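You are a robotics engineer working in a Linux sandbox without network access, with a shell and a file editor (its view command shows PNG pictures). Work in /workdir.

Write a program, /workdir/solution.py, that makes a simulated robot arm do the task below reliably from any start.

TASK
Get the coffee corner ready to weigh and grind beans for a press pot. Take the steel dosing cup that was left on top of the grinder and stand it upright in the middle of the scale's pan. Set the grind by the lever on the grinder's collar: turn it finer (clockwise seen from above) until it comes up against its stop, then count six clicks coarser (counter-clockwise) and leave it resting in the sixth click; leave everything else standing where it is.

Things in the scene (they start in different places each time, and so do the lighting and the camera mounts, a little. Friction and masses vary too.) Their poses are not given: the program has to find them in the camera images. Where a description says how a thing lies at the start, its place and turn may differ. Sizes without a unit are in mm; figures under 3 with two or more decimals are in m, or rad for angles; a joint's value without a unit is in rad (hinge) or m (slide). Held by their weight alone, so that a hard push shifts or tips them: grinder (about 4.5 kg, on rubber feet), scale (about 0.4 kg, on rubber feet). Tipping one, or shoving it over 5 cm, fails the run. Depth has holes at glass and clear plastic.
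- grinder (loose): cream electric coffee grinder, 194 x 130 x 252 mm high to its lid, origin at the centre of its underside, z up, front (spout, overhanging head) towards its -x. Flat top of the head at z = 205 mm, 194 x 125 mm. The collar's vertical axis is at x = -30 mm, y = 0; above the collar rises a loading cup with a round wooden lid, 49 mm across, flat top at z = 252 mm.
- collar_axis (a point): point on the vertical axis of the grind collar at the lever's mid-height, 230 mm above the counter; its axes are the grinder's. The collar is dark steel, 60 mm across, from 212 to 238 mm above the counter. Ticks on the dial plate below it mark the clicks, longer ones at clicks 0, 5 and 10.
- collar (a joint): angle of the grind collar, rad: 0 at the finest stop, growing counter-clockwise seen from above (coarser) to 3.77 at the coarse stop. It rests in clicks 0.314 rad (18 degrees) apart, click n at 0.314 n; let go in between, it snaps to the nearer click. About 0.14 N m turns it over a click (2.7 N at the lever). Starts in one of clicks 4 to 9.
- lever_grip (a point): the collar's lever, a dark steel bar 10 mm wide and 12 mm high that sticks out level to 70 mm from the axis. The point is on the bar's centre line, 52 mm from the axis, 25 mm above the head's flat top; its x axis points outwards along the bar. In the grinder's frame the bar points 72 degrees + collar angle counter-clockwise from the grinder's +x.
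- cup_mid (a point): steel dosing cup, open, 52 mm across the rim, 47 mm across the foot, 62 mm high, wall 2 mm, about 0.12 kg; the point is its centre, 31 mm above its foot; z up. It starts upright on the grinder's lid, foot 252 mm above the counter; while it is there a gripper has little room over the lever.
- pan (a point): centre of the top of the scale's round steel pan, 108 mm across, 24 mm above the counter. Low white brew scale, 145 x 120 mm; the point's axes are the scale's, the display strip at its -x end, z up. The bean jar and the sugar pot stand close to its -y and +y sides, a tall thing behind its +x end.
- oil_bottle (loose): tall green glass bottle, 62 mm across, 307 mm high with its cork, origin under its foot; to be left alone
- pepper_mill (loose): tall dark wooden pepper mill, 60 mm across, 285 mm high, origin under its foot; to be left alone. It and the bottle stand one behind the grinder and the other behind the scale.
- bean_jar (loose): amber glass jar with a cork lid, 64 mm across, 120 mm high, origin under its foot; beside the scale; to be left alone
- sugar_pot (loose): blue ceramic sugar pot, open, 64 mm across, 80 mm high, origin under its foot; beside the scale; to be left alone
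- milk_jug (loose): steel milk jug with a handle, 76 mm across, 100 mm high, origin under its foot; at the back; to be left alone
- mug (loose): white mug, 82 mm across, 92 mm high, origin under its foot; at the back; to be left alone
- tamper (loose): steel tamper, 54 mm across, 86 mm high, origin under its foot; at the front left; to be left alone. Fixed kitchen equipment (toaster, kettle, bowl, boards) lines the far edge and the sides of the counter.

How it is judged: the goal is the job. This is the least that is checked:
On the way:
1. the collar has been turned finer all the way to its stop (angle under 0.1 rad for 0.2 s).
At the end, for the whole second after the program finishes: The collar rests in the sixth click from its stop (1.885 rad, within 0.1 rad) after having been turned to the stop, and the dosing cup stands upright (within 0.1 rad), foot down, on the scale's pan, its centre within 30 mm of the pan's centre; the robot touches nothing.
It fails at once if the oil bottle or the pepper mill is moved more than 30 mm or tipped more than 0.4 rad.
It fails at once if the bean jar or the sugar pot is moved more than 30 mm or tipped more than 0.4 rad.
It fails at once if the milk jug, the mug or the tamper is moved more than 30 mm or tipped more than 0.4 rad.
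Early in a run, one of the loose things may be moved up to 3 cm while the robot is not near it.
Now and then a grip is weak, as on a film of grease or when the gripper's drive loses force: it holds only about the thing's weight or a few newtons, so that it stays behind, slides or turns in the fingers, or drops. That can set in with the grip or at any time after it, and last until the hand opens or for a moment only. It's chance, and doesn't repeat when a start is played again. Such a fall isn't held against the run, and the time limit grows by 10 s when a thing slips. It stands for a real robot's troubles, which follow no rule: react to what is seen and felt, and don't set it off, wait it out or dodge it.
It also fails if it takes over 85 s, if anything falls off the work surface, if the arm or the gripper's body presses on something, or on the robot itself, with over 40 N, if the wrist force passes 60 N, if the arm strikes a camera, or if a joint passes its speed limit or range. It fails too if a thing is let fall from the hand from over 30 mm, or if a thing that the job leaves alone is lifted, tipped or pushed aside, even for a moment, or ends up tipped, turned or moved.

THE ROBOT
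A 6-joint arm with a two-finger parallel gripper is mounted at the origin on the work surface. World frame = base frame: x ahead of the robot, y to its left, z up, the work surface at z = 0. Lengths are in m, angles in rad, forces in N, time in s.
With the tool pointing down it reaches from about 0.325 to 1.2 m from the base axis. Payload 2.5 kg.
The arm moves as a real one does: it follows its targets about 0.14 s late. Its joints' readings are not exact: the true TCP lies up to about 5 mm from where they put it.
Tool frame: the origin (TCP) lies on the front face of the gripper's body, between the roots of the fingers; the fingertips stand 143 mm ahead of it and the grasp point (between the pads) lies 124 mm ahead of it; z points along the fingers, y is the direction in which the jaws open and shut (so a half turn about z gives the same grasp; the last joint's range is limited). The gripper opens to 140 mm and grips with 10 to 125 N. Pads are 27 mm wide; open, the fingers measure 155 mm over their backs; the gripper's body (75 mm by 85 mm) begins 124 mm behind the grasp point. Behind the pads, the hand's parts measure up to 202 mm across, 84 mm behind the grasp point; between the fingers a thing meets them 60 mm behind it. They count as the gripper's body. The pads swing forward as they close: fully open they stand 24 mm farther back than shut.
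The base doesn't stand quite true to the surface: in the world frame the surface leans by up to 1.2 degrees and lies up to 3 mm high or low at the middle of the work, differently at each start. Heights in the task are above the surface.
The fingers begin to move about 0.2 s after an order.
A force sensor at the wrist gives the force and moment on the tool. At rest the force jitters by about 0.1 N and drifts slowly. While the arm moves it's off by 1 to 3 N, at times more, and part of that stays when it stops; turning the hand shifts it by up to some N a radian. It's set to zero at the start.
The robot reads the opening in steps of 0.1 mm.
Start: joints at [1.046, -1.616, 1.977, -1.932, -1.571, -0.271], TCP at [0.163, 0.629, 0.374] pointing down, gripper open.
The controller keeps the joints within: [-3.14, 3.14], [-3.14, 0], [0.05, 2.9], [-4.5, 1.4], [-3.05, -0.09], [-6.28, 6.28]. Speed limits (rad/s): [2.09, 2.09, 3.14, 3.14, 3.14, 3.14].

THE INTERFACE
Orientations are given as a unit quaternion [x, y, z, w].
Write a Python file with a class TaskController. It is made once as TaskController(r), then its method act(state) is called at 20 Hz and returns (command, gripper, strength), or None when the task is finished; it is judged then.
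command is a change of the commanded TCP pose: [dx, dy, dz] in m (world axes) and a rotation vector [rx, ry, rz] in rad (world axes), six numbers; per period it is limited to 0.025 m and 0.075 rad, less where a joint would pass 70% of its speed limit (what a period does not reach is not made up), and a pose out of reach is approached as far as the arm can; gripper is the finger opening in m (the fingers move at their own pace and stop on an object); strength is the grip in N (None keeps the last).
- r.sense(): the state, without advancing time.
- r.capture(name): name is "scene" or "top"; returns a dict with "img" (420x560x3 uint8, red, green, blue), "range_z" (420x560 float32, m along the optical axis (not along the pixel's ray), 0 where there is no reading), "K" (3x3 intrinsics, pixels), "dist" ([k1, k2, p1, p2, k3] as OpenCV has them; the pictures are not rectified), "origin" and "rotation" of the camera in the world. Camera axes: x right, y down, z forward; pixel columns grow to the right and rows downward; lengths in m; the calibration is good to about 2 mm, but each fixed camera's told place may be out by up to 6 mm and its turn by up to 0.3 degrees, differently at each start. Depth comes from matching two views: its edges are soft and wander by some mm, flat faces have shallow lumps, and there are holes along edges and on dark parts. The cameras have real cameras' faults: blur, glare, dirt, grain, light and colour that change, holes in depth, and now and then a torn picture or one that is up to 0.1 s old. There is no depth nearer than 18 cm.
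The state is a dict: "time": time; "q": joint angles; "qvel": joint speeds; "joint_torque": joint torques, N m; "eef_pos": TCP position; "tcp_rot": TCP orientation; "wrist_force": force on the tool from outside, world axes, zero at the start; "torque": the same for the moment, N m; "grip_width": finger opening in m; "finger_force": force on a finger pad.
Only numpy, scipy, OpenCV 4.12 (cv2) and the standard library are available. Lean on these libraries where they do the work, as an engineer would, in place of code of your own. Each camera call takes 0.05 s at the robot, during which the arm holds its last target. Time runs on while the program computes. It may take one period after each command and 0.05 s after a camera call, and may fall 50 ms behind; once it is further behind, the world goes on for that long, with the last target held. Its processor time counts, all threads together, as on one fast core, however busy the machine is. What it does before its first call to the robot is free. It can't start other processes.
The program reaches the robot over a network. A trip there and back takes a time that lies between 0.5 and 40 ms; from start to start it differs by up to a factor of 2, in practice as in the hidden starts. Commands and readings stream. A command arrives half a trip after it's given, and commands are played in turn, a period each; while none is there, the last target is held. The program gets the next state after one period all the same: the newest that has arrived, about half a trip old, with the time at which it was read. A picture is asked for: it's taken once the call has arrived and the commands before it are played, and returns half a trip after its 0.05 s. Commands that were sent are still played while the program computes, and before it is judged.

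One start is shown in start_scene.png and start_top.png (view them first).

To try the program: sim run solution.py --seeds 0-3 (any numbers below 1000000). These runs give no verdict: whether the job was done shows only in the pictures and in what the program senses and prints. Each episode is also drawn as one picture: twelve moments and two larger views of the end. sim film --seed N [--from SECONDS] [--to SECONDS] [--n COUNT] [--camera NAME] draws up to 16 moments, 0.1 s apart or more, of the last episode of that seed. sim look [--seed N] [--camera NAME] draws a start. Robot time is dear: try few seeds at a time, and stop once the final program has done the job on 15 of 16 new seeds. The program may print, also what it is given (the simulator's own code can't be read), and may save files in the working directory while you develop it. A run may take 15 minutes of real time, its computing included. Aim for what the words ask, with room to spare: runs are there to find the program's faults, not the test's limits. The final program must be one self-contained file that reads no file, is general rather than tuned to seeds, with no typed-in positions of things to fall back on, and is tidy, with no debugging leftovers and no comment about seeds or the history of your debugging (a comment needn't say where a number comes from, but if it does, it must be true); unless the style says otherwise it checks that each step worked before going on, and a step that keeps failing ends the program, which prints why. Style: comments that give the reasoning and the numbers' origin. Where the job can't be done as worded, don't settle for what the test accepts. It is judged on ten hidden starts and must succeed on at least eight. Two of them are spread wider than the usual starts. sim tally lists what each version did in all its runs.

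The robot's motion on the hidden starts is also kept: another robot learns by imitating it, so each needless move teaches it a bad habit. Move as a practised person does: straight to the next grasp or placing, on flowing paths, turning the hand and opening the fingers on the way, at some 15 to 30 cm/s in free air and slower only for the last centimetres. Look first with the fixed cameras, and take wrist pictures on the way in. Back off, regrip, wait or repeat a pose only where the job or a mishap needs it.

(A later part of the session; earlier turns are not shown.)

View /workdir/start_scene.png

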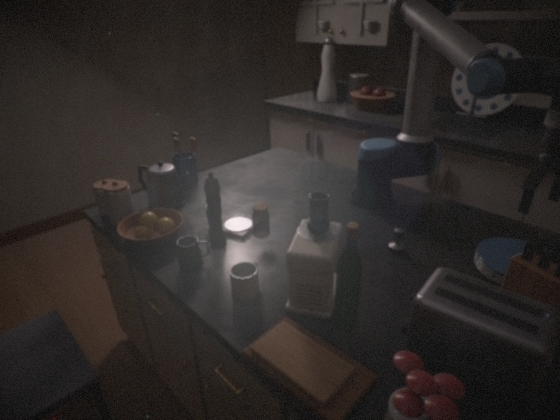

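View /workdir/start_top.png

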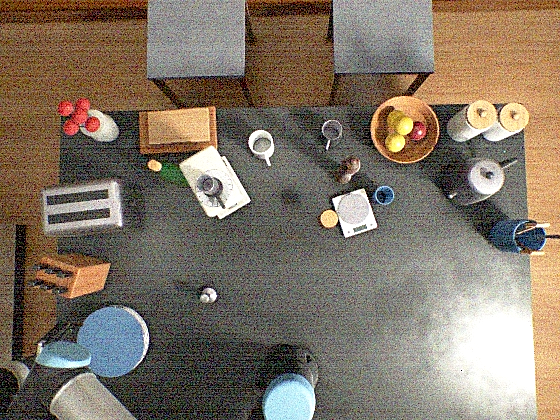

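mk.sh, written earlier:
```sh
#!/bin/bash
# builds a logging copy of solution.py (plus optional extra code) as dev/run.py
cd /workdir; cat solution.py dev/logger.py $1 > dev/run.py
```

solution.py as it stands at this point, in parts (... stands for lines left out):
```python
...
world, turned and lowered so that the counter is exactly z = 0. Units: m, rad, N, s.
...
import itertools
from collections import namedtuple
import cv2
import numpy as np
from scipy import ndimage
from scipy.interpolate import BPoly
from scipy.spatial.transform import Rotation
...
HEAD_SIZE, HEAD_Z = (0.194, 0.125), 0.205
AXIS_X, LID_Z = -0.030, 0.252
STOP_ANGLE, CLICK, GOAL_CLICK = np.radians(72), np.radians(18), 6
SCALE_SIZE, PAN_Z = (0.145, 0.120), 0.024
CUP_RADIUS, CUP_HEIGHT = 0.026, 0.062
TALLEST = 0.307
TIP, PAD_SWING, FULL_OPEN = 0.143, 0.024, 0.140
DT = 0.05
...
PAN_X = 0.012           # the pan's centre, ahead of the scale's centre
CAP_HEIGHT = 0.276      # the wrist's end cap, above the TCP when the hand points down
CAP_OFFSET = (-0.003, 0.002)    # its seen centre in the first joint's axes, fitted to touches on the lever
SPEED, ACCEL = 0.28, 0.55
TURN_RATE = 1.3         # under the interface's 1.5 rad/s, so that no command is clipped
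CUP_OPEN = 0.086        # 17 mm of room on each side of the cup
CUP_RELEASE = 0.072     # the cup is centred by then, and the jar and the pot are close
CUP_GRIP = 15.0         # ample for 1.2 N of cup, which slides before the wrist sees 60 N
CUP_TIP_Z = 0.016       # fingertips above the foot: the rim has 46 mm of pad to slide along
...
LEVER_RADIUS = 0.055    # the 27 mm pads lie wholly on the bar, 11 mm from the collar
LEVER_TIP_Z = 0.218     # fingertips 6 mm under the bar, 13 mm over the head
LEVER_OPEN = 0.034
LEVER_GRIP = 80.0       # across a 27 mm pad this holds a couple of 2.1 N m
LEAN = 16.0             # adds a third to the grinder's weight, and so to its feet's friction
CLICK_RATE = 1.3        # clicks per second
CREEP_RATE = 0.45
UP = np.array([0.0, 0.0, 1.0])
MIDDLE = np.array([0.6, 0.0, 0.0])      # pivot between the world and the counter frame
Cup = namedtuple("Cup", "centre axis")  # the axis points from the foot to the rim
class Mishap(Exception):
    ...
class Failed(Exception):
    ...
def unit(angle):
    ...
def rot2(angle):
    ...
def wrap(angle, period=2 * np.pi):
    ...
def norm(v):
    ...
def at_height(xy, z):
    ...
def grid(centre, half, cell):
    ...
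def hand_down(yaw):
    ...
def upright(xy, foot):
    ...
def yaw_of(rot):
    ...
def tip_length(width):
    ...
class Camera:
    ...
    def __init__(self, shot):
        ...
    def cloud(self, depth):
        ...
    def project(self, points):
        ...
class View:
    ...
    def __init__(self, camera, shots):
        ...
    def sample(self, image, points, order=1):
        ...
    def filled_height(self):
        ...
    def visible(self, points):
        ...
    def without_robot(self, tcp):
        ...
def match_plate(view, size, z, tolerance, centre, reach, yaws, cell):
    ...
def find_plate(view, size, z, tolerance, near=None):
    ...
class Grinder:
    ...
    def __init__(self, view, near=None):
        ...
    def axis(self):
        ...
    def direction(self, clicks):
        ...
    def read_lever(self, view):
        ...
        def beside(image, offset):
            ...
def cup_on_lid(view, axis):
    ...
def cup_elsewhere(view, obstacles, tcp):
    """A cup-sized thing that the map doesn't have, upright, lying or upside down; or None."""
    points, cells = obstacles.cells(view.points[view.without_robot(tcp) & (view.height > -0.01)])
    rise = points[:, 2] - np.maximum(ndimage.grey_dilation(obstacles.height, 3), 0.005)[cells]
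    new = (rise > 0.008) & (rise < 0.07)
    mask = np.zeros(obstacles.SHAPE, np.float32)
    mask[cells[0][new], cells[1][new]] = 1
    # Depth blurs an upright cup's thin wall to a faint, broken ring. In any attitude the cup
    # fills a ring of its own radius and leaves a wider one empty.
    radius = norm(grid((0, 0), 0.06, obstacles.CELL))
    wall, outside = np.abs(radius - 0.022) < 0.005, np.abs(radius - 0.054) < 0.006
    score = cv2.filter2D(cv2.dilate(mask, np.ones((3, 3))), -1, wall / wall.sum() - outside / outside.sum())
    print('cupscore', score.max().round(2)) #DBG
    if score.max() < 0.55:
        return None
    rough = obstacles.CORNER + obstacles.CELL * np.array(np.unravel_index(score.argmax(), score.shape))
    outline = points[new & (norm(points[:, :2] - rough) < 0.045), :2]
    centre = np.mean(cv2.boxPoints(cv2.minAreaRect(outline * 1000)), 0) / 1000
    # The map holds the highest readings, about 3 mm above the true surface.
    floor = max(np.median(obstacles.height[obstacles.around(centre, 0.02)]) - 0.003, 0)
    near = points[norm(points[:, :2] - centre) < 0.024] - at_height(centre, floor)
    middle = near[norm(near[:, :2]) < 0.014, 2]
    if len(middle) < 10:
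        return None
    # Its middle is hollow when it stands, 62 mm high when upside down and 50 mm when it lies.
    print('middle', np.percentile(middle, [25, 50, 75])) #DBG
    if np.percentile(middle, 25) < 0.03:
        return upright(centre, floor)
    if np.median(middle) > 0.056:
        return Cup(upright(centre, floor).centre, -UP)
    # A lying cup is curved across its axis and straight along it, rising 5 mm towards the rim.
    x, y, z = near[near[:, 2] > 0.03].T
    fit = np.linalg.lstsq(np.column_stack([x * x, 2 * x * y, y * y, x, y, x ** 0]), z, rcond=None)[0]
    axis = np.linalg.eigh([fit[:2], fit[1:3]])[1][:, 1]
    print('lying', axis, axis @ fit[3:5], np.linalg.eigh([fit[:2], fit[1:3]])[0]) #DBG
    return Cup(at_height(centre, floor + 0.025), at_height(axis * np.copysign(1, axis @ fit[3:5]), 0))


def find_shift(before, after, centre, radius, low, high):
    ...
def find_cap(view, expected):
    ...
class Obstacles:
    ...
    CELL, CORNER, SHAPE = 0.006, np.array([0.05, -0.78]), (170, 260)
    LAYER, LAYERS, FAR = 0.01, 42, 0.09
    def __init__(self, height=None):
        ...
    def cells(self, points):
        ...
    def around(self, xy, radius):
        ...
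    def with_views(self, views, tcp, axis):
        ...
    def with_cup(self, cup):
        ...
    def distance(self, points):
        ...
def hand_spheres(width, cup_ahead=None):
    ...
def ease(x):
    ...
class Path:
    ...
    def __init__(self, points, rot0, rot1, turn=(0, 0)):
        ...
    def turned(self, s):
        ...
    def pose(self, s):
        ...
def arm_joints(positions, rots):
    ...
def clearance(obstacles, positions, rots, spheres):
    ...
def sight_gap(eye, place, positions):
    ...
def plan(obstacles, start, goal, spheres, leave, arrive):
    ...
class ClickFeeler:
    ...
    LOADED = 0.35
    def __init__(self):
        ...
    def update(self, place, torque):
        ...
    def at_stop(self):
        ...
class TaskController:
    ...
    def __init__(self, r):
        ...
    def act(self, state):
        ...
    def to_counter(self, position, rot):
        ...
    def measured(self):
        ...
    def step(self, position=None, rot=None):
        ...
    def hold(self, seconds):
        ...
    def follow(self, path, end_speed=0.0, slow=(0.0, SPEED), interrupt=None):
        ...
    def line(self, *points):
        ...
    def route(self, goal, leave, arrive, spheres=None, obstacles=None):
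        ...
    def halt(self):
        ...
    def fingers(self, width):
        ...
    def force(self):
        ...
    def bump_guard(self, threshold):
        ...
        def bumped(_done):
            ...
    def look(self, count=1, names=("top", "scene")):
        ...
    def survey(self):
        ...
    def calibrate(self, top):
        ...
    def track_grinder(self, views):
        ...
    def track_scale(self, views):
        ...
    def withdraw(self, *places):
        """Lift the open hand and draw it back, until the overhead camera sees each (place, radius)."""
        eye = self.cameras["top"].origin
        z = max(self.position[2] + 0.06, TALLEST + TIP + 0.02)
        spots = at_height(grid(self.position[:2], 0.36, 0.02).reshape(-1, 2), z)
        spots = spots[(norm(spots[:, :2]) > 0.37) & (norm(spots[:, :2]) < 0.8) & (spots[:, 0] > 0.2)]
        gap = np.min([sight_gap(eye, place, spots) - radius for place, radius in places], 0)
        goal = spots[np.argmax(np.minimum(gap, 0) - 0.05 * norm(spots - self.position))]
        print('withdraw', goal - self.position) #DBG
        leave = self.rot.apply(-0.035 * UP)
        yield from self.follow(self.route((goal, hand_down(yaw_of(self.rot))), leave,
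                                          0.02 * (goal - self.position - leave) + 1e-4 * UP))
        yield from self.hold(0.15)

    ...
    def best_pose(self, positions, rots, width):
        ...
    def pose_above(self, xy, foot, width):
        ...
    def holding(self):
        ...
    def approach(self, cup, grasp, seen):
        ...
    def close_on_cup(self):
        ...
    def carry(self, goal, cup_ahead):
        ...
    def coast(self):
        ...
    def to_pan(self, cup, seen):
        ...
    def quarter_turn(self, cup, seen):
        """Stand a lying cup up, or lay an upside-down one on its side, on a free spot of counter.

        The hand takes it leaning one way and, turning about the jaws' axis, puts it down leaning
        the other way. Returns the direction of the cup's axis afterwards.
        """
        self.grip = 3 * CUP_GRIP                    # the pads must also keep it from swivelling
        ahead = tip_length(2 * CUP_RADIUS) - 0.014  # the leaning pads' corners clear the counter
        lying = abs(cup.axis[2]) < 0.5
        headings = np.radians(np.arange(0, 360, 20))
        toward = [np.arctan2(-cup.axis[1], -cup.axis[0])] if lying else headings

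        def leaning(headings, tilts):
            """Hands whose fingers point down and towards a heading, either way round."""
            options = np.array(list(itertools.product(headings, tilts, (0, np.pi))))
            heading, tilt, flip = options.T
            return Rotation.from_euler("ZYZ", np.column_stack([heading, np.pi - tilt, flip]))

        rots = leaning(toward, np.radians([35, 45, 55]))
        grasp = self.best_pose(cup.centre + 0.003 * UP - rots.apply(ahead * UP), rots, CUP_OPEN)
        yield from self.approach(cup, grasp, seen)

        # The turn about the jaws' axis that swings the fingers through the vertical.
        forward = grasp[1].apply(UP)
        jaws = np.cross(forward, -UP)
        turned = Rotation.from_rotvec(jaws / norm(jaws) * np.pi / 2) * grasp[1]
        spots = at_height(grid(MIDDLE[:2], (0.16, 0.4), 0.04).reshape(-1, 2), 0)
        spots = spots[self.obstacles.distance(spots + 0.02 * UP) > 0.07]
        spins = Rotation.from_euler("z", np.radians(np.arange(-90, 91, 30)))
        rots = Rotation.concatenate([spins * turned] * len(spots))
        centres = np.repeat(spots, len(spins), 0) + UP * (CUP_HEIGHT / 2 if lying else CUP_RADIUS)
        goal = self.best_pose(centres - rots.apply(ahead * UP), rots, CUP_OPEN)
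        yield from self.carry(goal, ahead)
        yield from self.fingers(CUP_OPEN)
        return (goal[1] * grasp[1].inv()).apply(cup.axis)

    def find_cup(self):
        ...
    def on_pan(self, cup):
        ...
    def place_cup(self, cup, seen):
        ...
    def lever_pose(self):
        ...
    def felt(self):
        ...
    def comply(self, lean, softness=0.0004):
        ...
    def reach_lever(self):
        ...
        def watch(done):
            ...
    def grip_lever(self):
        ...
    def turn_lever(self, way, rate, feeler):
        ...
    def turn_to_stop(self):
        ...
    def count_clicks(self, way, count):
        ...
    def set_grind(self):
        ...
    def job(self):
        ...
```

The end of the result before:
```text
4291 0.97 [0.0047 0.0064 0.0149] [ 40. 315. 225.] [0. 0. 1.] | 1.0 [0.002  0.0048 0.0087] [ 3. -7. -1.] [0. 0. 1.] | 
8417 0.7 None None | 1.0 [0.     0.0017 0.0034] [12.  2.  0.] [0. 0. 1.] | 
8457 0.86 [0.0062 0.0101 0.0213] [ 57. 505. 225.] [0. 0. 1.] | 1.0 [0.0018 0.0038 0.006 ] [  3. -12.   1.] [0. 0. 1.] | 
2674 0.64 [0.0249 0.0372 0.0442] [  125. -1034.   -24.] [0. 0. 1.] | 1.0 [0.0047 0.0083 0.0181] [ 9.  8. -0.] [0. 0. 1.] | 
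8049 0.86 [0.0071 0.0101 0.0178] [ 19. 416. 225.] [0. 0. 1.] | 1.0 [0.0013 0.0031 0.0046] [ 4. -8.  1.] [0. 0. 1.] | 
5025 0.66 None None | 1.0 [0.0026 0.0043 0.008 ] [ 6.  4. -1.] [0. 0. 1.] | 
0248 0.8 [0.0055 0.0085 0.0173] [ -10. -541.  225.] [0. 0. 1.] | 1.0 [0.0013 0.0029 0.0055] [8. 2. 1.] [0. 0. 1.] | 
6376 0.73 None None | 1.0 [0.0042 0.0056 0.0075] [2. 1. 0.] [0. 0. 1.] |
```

```bash
cd /workdir; python3 - <<'E'
exec(open('dev/ed.py').read())
rep("score.max() < 0.55","score.max() < 0.75")
save()
E
cat > dev/inj.py <<'E'
_Logged = TaskController
class TaskController(_Logged):
    _t0=None
    def act(s, st):
        c=super().act(st)
        if c is None: return c
        if s._t0 is None and st['finger_force']>10 and s.holding(): s._t0=st['time']; s._dl=DELAYS[int(abs(s.r.shots[0][2]['origin'].sum())*1e6)%len(DELAYS)]; print('inject',s._t0+s._dl)
        if s._t0 is not None and 0<st['time']-s._t0-s._dl<0.25 and s.width==0: c=(c[0],0.056,c[2])
        return c
E
(echo "DELAYS=[0.1,1.3,1.8,2.2]"; cat dev/inj.py) > dev/inj1.py; dev/mk.sh dev/inj1.py; sim run dev/run.py --seeds 12-15 | tee dev/out.txt | cut -c1-220
```

```text
seed 12: ran (16.57 s, 0.72 s of it while the program computed)
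  peaks (forces smoothed over 0.04 s; joint_speed as a share of its limit): {'wrist_N': 2.75, 'joint_speed': 0.43}
  printed:
    survey [ 0.447 -0.275] 0.34033920413889424 7.049999999999998 [-0.002  -0.0027] [0.4593 0.1699] -0.3490658503988659
    calib [-0.8  6.3 -4.1] [0.     0.     0.0004] -0.9678526428382458
    inject 8.4917
    grip 6.4917 0.051500000000000004 15.030453630625047
    carry interrupted 9.0417 0.0357
    9.3 s: the cup slipped out of the fingers
    withdraw [-0.06    0.1     0.2412]
    cupscore 0.89
    middle [0.0518 0.0533 0.0544]
    lying [ 0.418  -0.9085] 0.071921065 [-29.8038  -9.5241]
    found 11.3 Cup(centre=array([0.4149, 0.2065, 0.0453], dtype=float32), axis=array([ 0.418 , -0.9085,  0.    ]))
    cupscore 0.93
    middle [0.0505 0.0514 0.0523]
    lying [ 0.4218 -0.9067] 0.082893476 [-29.3147  -6.8406]
    found 11.8667 Cup(centre=array([0.4162, 0.2071, 0.0457], dtype=float32), axis=array([ 0.4218, -0.9067,  0.    ]))
    Traceback (most recent call last):
      File "/workdir/dev/run.py", line 1047, in act
        try: c=super().act(st)
               ~~~~~~~~~~~^^^^
      File "/workdir/dev/run.py", line 555, in act
        return next(self.steps, None)
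      File "/workdir/dev/run.py", line 1012, in job
        yield from self.place_cup(cup, self.first)
      File "/workdir/dev/run.py", line 882, in place_cup
        axis = yield from self.quarter_turn(cup, seen)
               ^^^^^^^^^^^^^^^^^^^^^^^^^^^^^^^^^^^^^^^
      File "/workdir/dev/run.py", line 842, in quarter_turn
        rots = Rotation.concatenate([spins * turned] * len(spots))
      File "scipy/spatial/transform/_rotation.pyx", line 2456, in scipy.spatial.transform._rotation.Rotation.concatenate
    ValueError: need at least one array to concatenate
    
    LOG 5431
seed 13: ran (26.14 s, 0.5 s of it while the program computed)
  peaks (forces smoothed over 0.04 s; joint_speed as a share of its limit): {'wrist_N': 31.18, 'joint_speed': 0.33}
  printed:
    survey [0.618 0.208] 0.1832595714594046 5.749999999999998 [0.0058 0.0053] [ 0.4899 -0.0697] -0.13962634015954636
    calib [0.6 2.1 1.8] [0.     0.     0.0027] 0.04954160169815143
    inject 7.1583000000000006
    grip 5.1583 0.0512 15.126173464363713
    carry interrupted 7.7083 0.050300000000000004
    regr 0.700095123269161 [0.    0.001] 0.0
    gripped 12.2333 0.005200000000000001 80.84964531714252 give t -0.3 [ 0.1822 -0.9833]
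    stop 17.3833 0.05825812560789733 6 [-5.51 -4.53 -3.55 -2.58 -1.54 -0.56] [1.29 1.21 1.19 1.28 1.23 1.33] (np.float64(0.044), np.float64(0.73)) [-0.0001 -0.0012 -0.0018]
    done 22.1333 5.944240442956838 [0.55 1.53 2.5  3.54 4.52 5.49] [1.32 1.39 1.34 1.38 1.32 1.23] [-0.0015 -0.0015 -0.002 ] (np.float64(5.847712848408053), array([ 0.1215, -1.8474, 17.1985]), np.float64(-0.0911906245316
    withdraw [-0.08   0.02   0.111]
    regr 0.7030069663875707 [ 0.    -0.001] 0.0
    cupscore 0.98
    middle [0.001  0.0022 0.0038]
    end 5.749999999999998 Cup(centre=array([ 0.4828, -0.0805,  0.0559], dtype=float32), axis=array([0., 0., 1.])) [ 0.4899 -0.0697]
    Done: the lever reads 5.7 clicks and the cup stands 13 mm from the pan's centre.
    LOG 7599
seed 14: ran (37.64 s, 0.89 s of it while the program computed)
  peaks (forces smoothed over 0.04 s; joint_speed as a share of its limit): {'wrist_N': 32.05, 'joint_speed': 0.31}
  printed:
    survey [ 0.623 -0.146] 0.7504915783575618 6.999999999999998 [ 0.006  -0.0006] [0.6639 0.1793] 0.10471975511965977
    calib [-3.8  7.7 -0. ] [0.     0.     0.0011] -0.5474484881559759
    inject 7.4333
    grip 6.3333 0.05 17.152055017941166
    carry interrupted 8.0333 0.0357
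    8.4 s: the cup slipped out of the fingers
    withdraw [-0.14    0.14    0.1052]
    cupscore 0.96
    middle [0.0011 0.0037 0.0073]
    found 10.4333 Cup(centre=array([ 0.758, -0.014,  0.031]), axis=array([0., 0., 1.]))
    cupscore 0.96
    middle [0.0014 0.0028 0.0061]
    found 10.9333 Cup(centre=array([ 0.7556, -0.0167,  0.031 ]), axis=array([0., 0., 1.]))
    cupscore 0.93
    middle [0.0004 0.0023 0.0041]
    found 11.4333 Cup(centre=array([ 0.7567, -0.0168,  0.031 ]), axis=array([0., 0., 1.]))
    shift [-0.002 -0.002  0.   ] 114 11
    grip 15.35 0.0517 15.047353445952467
    touch True 18.2 [-0.0001  0.      0.0008]
    regr 0.6977365953286009 [0. 0.] 0.0
    gripped 23.125 0.005200000000000001 80.69606247107004 give t -2.5 [ 0.8746 -0.4848]
    stop 29.075 0.013823950109286706 7 [-6.43 -5.45 -4.48 -3.5  -2.46 -1.49 -0.51] [1.4  1.3  1.29 1.25 1.25 1.19 1.29] (np.float64(0.045), np.float64(0.78)) [-0.0016  0.0044 -0.0018]
    done 33.825 5.910403637131786 [0.58 1.5  2.47 3.51 4.49 5.46] [1.39 1.28 1.25 1.27 1.29 1.24] [-0.0029  0.0011 -0.002 ] (np.float64(5.813446482435167), array([ 2.5354, -2.2414, 15.8958]), np.float64(-0.05062258169156
    withdraw [-0.06  -0.04   0.111]
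    regr 0.7236426457269898 [0. 0.] 0.0
    cupscore 1.0
    middle [0.0035 0.0054 0.0076]
    end 5.949999999999998 Cup(centre=array([0.6685, 0.1846, 0.0537], dtype=float32), axis=array([0., 0., 1.])) [0.6639 0.1793]
    Done: the lever reads 5.9 clicks and the cup stands 7 mm from the pan's centre.
    LOG 5821
seed 15: ran (14.52 s, 0.53 s of it while the program computed)
  peaks (forces smoothed over 0.04 s; joint_speed as a share of its limit): {'wrist_N': 4.02, 'joint_speed': 0.32}
  printed:
    survey [0.527 0.317] -0.3141592653589793 8.899999999999999 [0.0048 0.0065] [ 0.518 -0.147] -0.08726646259971647
    calib [-0.1 -1.6  1.9] [0.     0.     0.0008] 0.2715459912245922
    inject 6.625
    grip 4.675 0.0519 15.020286952196216
    carry interrupted 7.175 0.0378
    7.5 s: the cup slipped out of the fingers
    withdraw [-0.04   -0.12    0.2267]
    cupscore 0.94
    middle [0.0462 0.0481 0.0491]
    lying [ 0.0516 -0.9987] -0.124497004 [-32.4504  -5.975 ]
    found 9.4917 Cup(centre=array([ 0.5259, -0.1813,  0.0493], dtype=float32), axis=array([-0.0516,  0.9987,  0.    ]))
    cupscore 0.94
    middle [0.0465 0.0476 0.0486]
    lying [ 0.0776 -0.997 ] -0.16577189 [-29.2046  -8.5468]
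    found 10.0083 Cup(centre=array([ 0.5259, -0.1826,  0.049 ], dtype=float32), axis=array([-0.0776,  0.997 ,  0.    ]))
    Traceback (most recent call last):
      File "/workdir/dev/run.py", line 1047, in act
        try: c=super().act(st)
               ~~~~~~~~~~~^^^^
      File "/workdir/dev/run.py", line 555, in act
        return next(self.steps, None)
      File "/workdir/dev/run.py", line 1012, in job
        yield from self.place_cup(cup, self.first)
      File "/workdir/dev/run.py", line 882, in place_cup
        axis = yield from self.quarter_turn(cup, seen)
               ^^^^^^^^^^^^^^^^^^^^^^^^^^^^^^^^^^^^^^^
      File "/workdir/dev/run.py", line 842, in quarter_turn
        rots = Rotation.concatenate([spins * turned] * len(spots))
      File "scipy/spatial/transform/_rotation.pyx", line 2456, in scipy.spatial.transform._rotation.Rotation.concatenate
    ValueError: need at least one array to concatenate
    
    LOG 9115
seed 12 drawn, picture: /workdir/pics/film_34_12.png
seed 13 drawn, picture: /workdir/pics/film_34_13.png
seed 14 drawn, picture: /workdir/pics/film_34_14.png
seed 15 drawn, picture: /workdir/pics/film_34_15.png
4 run
```

View /workdir/pics/film_34_12.png

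View /workdir/pics/film_34_15.png

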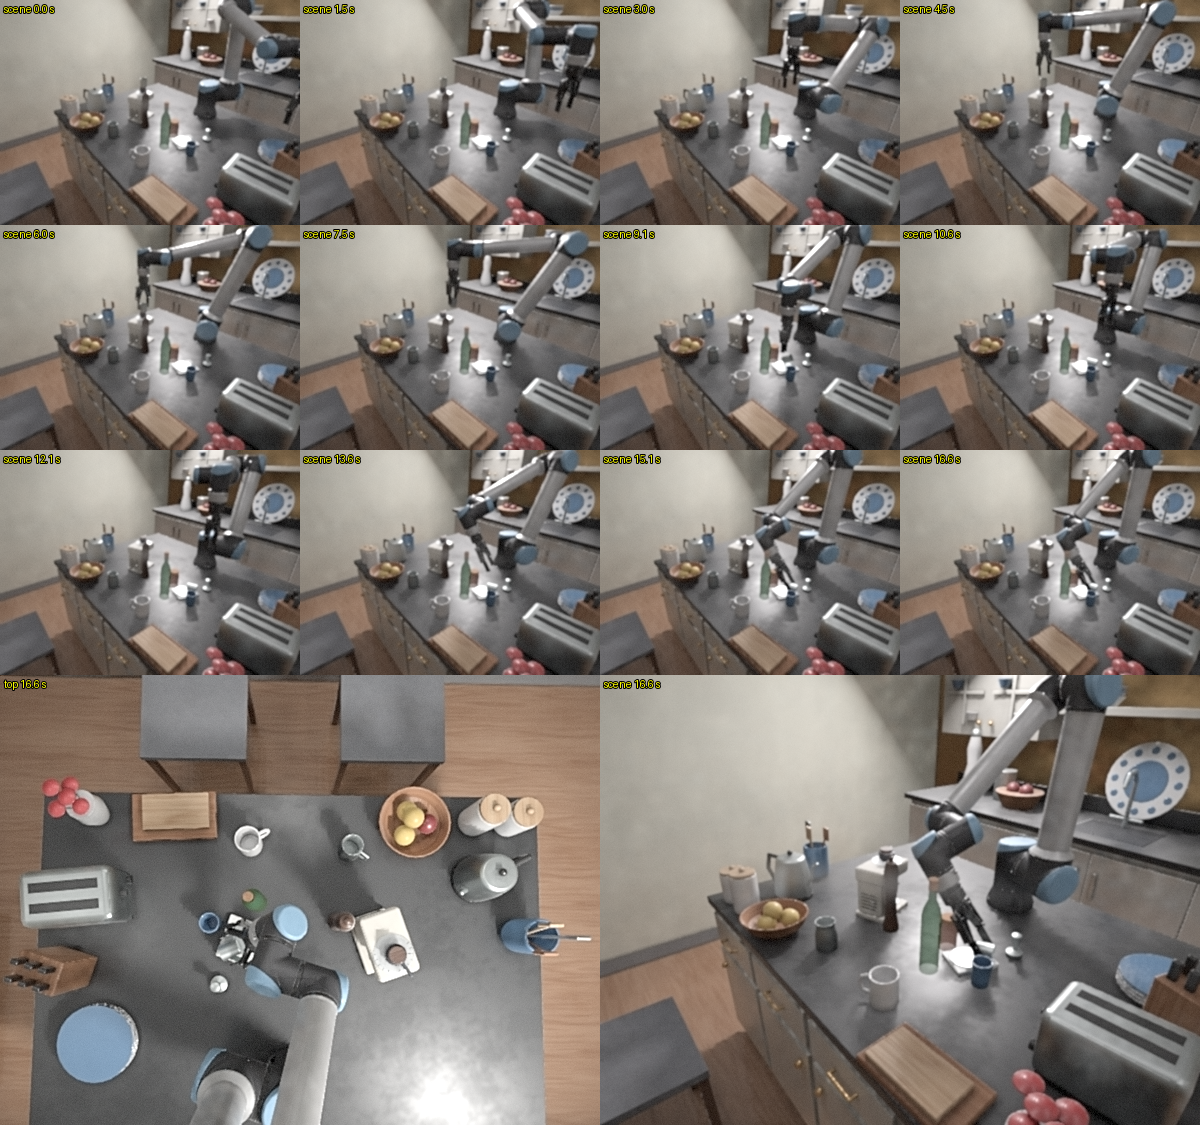

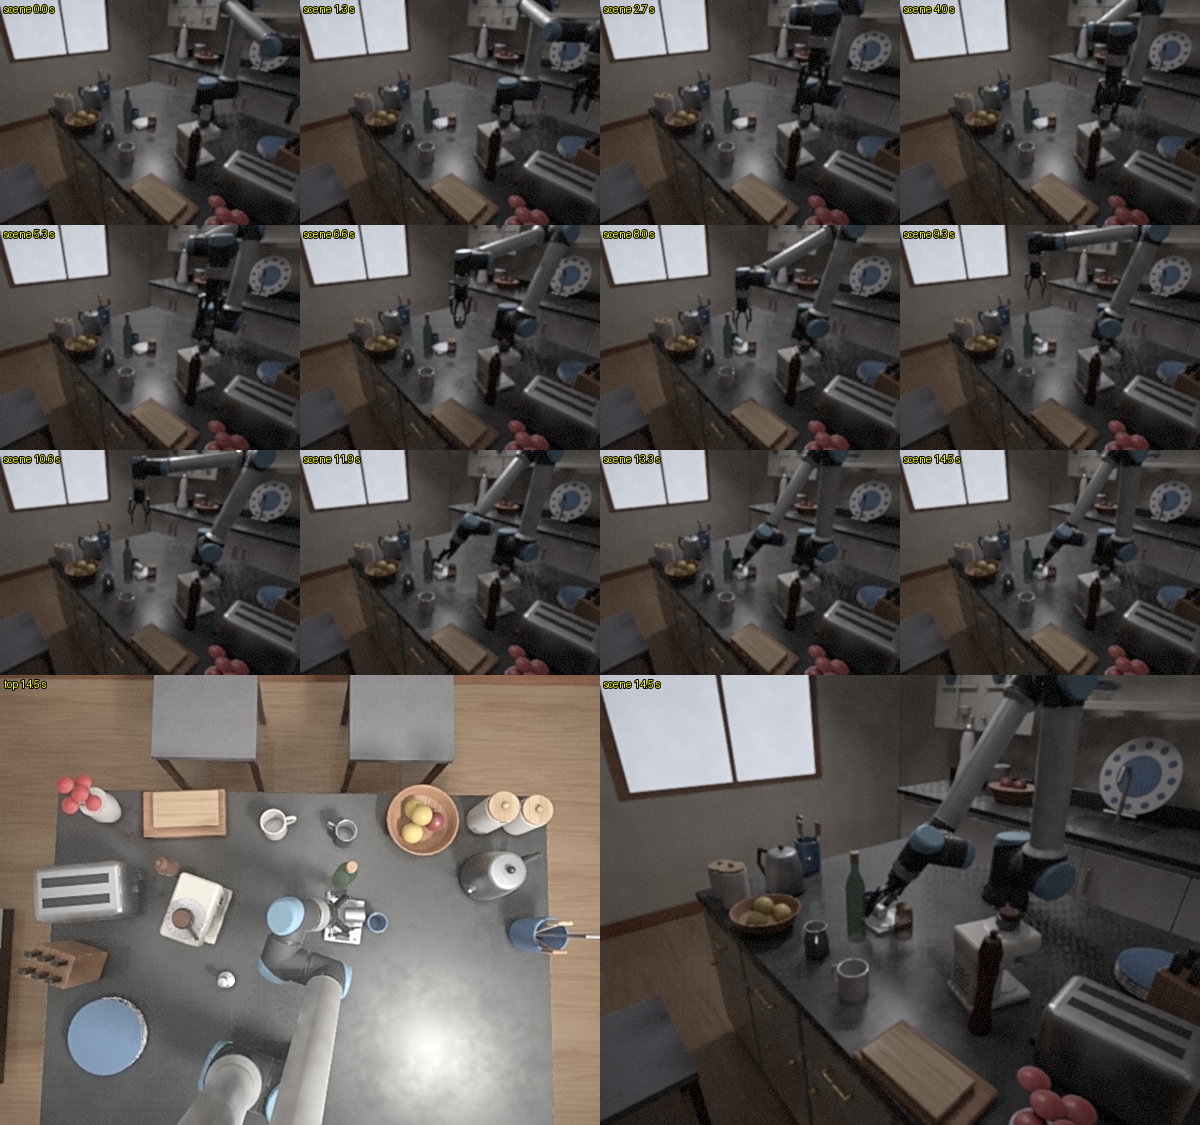

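```bash
cd /workdir; python3 - <<'E'
exec(open('dev/ed.py').read())
rep("        spots = spots[self.obstacles.distance(spots + 0.02 * UP) > 0.07]\n","        spots, cells = self.obstacles.cells(spots)\n        spots = spots[ndimage.distance_transform_edt(self.obstacles.height == 0)[cells] * Obstacles.CELL > 0.07]\n")
s='\n'.join(l for l in s.split('\n') if "print('middle'" not in l and "print('withdraw'" not in l)
save()
E
dev/mk.sh dev/inj1.py; sim run dev/run.py --seeds 12,15,16,17 | tee dev/out.txt | cut -c1-200
```

```text
seed 12: ran (48.83 s, 0.8 s of it while the program computed)
  peaks (forces smoothed over 0.04 s; joint_speed as a share of its limit): {'wrist_N': 31.66, 'joint_speed': 0.49}
  printed:
    survey [ 0.447 -0.275] 0.34033920413889424 7.049999999999998 [-0.002  -0.0027] [0.4593 0.1699] -0.3490658503988659
    calib [-1.5  6.9 -3.8] [0.     0.     0.0004] -0.9678497129419742
    inject 8.3917
    grip 6.4417 0.051500000000000004 14.9968348328116
    carry interrupted 8.9417 0.0357
    9.3 s: the cup slipped out of the fingers
    cupscore 0.89
    lying [-0.42   -0.9075] 0.06612942299077149 [-35.0794  -0.3903]
    found 11.3 Cup(centre=array([0.376, 0.072, 0.025]), axis=array([-0.42  , -0.9075,  0.    ]))
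    cupscore 0.88
    lying [-0.3522 -0.9359] 0.08538904907544138 [-38.6279  -0.5621]
    found 11.8083 Cup(centre=array([0.3762, 0.0718, 0.025 ]), axis=array([-0.3522, -0.9359,  0.    ]))
    shift [ 0.    -0.002  0.   ] 243 25
    grip 16.0333 0.0497 44.25903691104395
    touch True 19.4333 [-0.0001  0.      0.0033]
    cupscore 1.0
    found 22.7417 Cup(centre=array([ 0.6011, -0.0892,  0.031 ]), axis=array([0., 0., 1.]))
    cupscore 1.0
    found 23.25 Cup(centre=array([ 0.5996, -0.0909,  0.031 ]), axis=array([0., 0., 1.]))
    shift [0.006 0.01  0.   ] 274 16
    grip 26.6833 0.0519 15.249579459161353
    touch True 29.8333 [-0.0001 -0.      0.    ]
    regr 0.7205747035301436 [0. 0.] 0.0
    gripped 34.8083 0.005200000000000001 80.72778497965373 give t -1.8 [ 0.6088 -0.7934]
    stop 40.7083 0.03644518341562196 7 [-6.43 -5.45 -4.48 -3.5  -2.53 -1.55 -0.51] [1.32 1.3  1.22 1.18 1.28 1.29 1.36] (np.float64(0.045), np.float64(0.79)) [-0.0004  0.0019 -0.0021]
    done 45.4583 5.933174843609919 [0.54 1.52 2.49 3.53 4.51 5.48] [1.35 1.33 1.23 1.31 1.23 1.22] [-0.0015  0.001  -0.002 ] (np.float64(5.836387581054843), array([ 0.919 , -1.3503, 16.8581]), np.floa
    regr 0.7093520012712831 [0. 0.] 0.0
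    shift [0.002 0.006 0.   ] 263 21
    cupscore 0.86
    end 6.049999999999999 Cup(centre=array([0.4615, 0.1703, 0.0561], dtype=float32), axis=array([0., 0., 1.])) [0.4593 0.1699]
    Done: the lever reads 6.0 clicks and the cup stands 2 mm from the pan's centre.
    LOG 5431
seed 15: ran (11.47 s, 0.53 s of it while the program computed)
  peaks (forces smoothed over 0.04 s; joint_speed as a share of its limit): {'wrist_N': 4.01, 'joint_speed': 0.25}
  printed:
    survey [0.527 0.317] -0.3141592653589793 8.899999999999999 [0.0048 0.0065] [ 0.518 -0.147] -0.08726646259971647
    calib [-0.1 -1.6  1.9] [0.     0.     0.0008] 0.2715459912245922
    inject 6.6667000000000005
    grip 4.6667 0.0519 15.019646294697964
    carry interrupted 7.2667 0.0378
    7.6 s: the cup slipped out of the fingers
    cupscore 0.87
    lying [-0.8718  0.4899] -0.045506004 [-30.1455  -2.633 ]
    found 9.5833 Cup(centre=array([ 0.5527, -0.1179,  0.0479], dtype=float32), axis=array([ 0.8718, -0.4899,  0.    ]))
    cupscore 0.91
    lying [-0.8792  0.4764] -0.057109803 [-29.1342  -8.4591]
    found 10.1 Cup(centre=array([ 0.5527, -0.1166,  0.0479], dtype=float32), axis=array([ 0.8792, -0.4764,  0.    ]))
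    Stopped at 9.8 s: there is no room for the hand around the cup
    LOG 9115
seed 16: ran (36.23 s, 0.74 s of it while the program computed)
  peaks (forces smoothed over 0.04 s; joint_speed as a share of its limit): {'wrist_N': 29.98, 'joint_speed': 0.37}
  printed:
    survey [ 0.539 -0.273] 0.3839724354387525 4.049999999999999 [ 0.0043 -0.0022] [0.494 0.288] 0.0
    calib [-5.8  0.8  0.4] [0.     0.     0.0041] -0.7958639046616295
    inject 8.458300000000001
    grip 6.4583 0.05 16.482644607312977
    carry interrupted 9.0583 0.0378
    9.4 s: the cup slipped out of the fingers
    cupscore 1.0
    found 11.225 Cup(centre=array([0.3096, 0.0637, 0.031 ]), axis=array([0., 0., 1.]))
    cupscore 1.0
    found 11.7417 Cup(centre=array([0.3097, 0.0624, 0.031 ]), axis=array([0., 0., 1.]))
    grip 15.7583 0.051000000000000004 14.737970403705987
    touch True 18.7583 [0.     0.     0.0006]
    regr 0.7317718558627039 [0.001 0.   ] 0.0
    gripped 24.0 0.0051 80.31586969524142 give t -2.2 [-0.2419 -0.9703]
    stop 27.65 0.049826401769466774 4 [-3.51 -2.53 -1.55 -0.58] [1.27 1.2  1.17 1.23] (np.float64(0.045), np.float64(0.71)) [-0.001   0.0013 -0.0016]
    done 32.4 5.936094051850482 [0.54 1.52 2.5  3.54 4.51 5.49] [1.37 1.34 1.25 1.23 1.28 1.24] [-0.0001  0.0031 -0.0018] (np.float64(5.839692697143184), array([ 0.9706,  0.462 , 16.2899]), np.float64
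    regr 0.7238204914924193 [-0.001  0.   ] 0.0
    cupscore 1.0
    end 6.049999999999999 Cup(centre=array([0.501 , 0.291 , 0.0579], dtype=float32), axis=array([0., 0., 1.])) [0.494 0.288]
    Done: the lever reads 6.0 clicks and the cup stands 8 mm from the pan's centre.
    LOG 9175
seed 17: ran (24.63 s, 0.34 s of it while the program computed)
  peaks (forces smoothed over 0.04 s; joint_speed as a share of its limit): {'wrist_N': 6.41, 'joint_speed': 0.38}
  printed:
    survey [0.543 0.205] 0.008726646259971648 3.8499999999999988 [-0.0017  0.0043] [ 0.5679 -0.2107] 0.10471975511965977
    calib [-6.1  2.9 -3.7] [-0.     -0.     -0.0042] 0.044862865688587016
    inject 6.475
    grip 4.825 0.050800000000000005 15.974779929371206
    carry interrupted 7.075 0.0378
    7.4 s: the cup slipped out of the fingers
    cupscore 0.87
    lying [-0.1855  0.9826] 0.1538607376939322 [49.2025 64.0711]
    found 9.3 Cup(centre=array([ 0.5545, -0.121 ,  0.025 ]), axis=array([-0.1855,  0.9826,  0.    ]))
    cupscore 0.97
    lying [-0.164   0.9865] 0.24257723789972083 [46.4027 63.6446]
    found 9.825 Cup(centre=array([ 0.5543, -0.1201,  0.025 ]), axis=array([-0.164 ,  0.9865,  0.    ]))
    grip 13.6083 0.056600000000000004 43.96990953137447
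    touch True 16.2583 [-0.0002  0.0001  0.0043]
    cupscore 0.74
    found 19.5833 None
    cupscore 0.71
    found 23.2583 None
    Stopped at 22.9 s: the cup is nowhere to be seen at rest
    LOG 4682
seed 12 drawn, picture: /workdir/pics/film_38_12.png
seed 15 drawn, picture: /workdir/pics/film_38_15.png
seed 16 drawn, picture: /workdir/pics/film_38_16.png
seed 17 drawn, picture: /workdir/pics/film_38_17.png
4 run
```

View /workdir/pics/film_38_17.png

```bash
cd /workdir; cat > dev/v9.py <<'E'
import sys,pickle; sys.path.insert(0,'.')
from solution import *
n=sys.argv[1]; log,shots=pickle.load(open('data/r%s.pkl'%n,'rb')); tops=[(s['time'],c) for k,s,c in shots if k=='top']; cam=Camera(tops[0][1]); T=[]
for a in sys.argv[2:]:
    t,x,y=map(float,a.split(',')); sh=[c for tt,c in tops if t-.55<tt<t]; v=View(cam,sh)
    G=np.array([x,y])+grid((0,0),.1,.0005)[::-1,::-1]; u,w,_=cam.project(at_height(G,.03)); u=u.astype('f4'); w=w.astype('f4')
    h=cv2.applyColorMap(np.clip(np.nan_to_num(v.height)/.09*255,0,255).astype(np.uint8),cv2.COLORMAP_TURBO); h[v.depth==0]=0
    T.append(np.vstack([cv2.remap(sh[0]['img'][...,::-1].copy(),u,w,2),cv2.remap(h,u,w,0)]))
cv2.imwrite('dev/all.png',np.hstack(T))
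E
python3 dev/v9.py 4682 9.85,.554,-.12 19.6,.55,0 23.3,.55,0
```

View /workdir/dev/all.png

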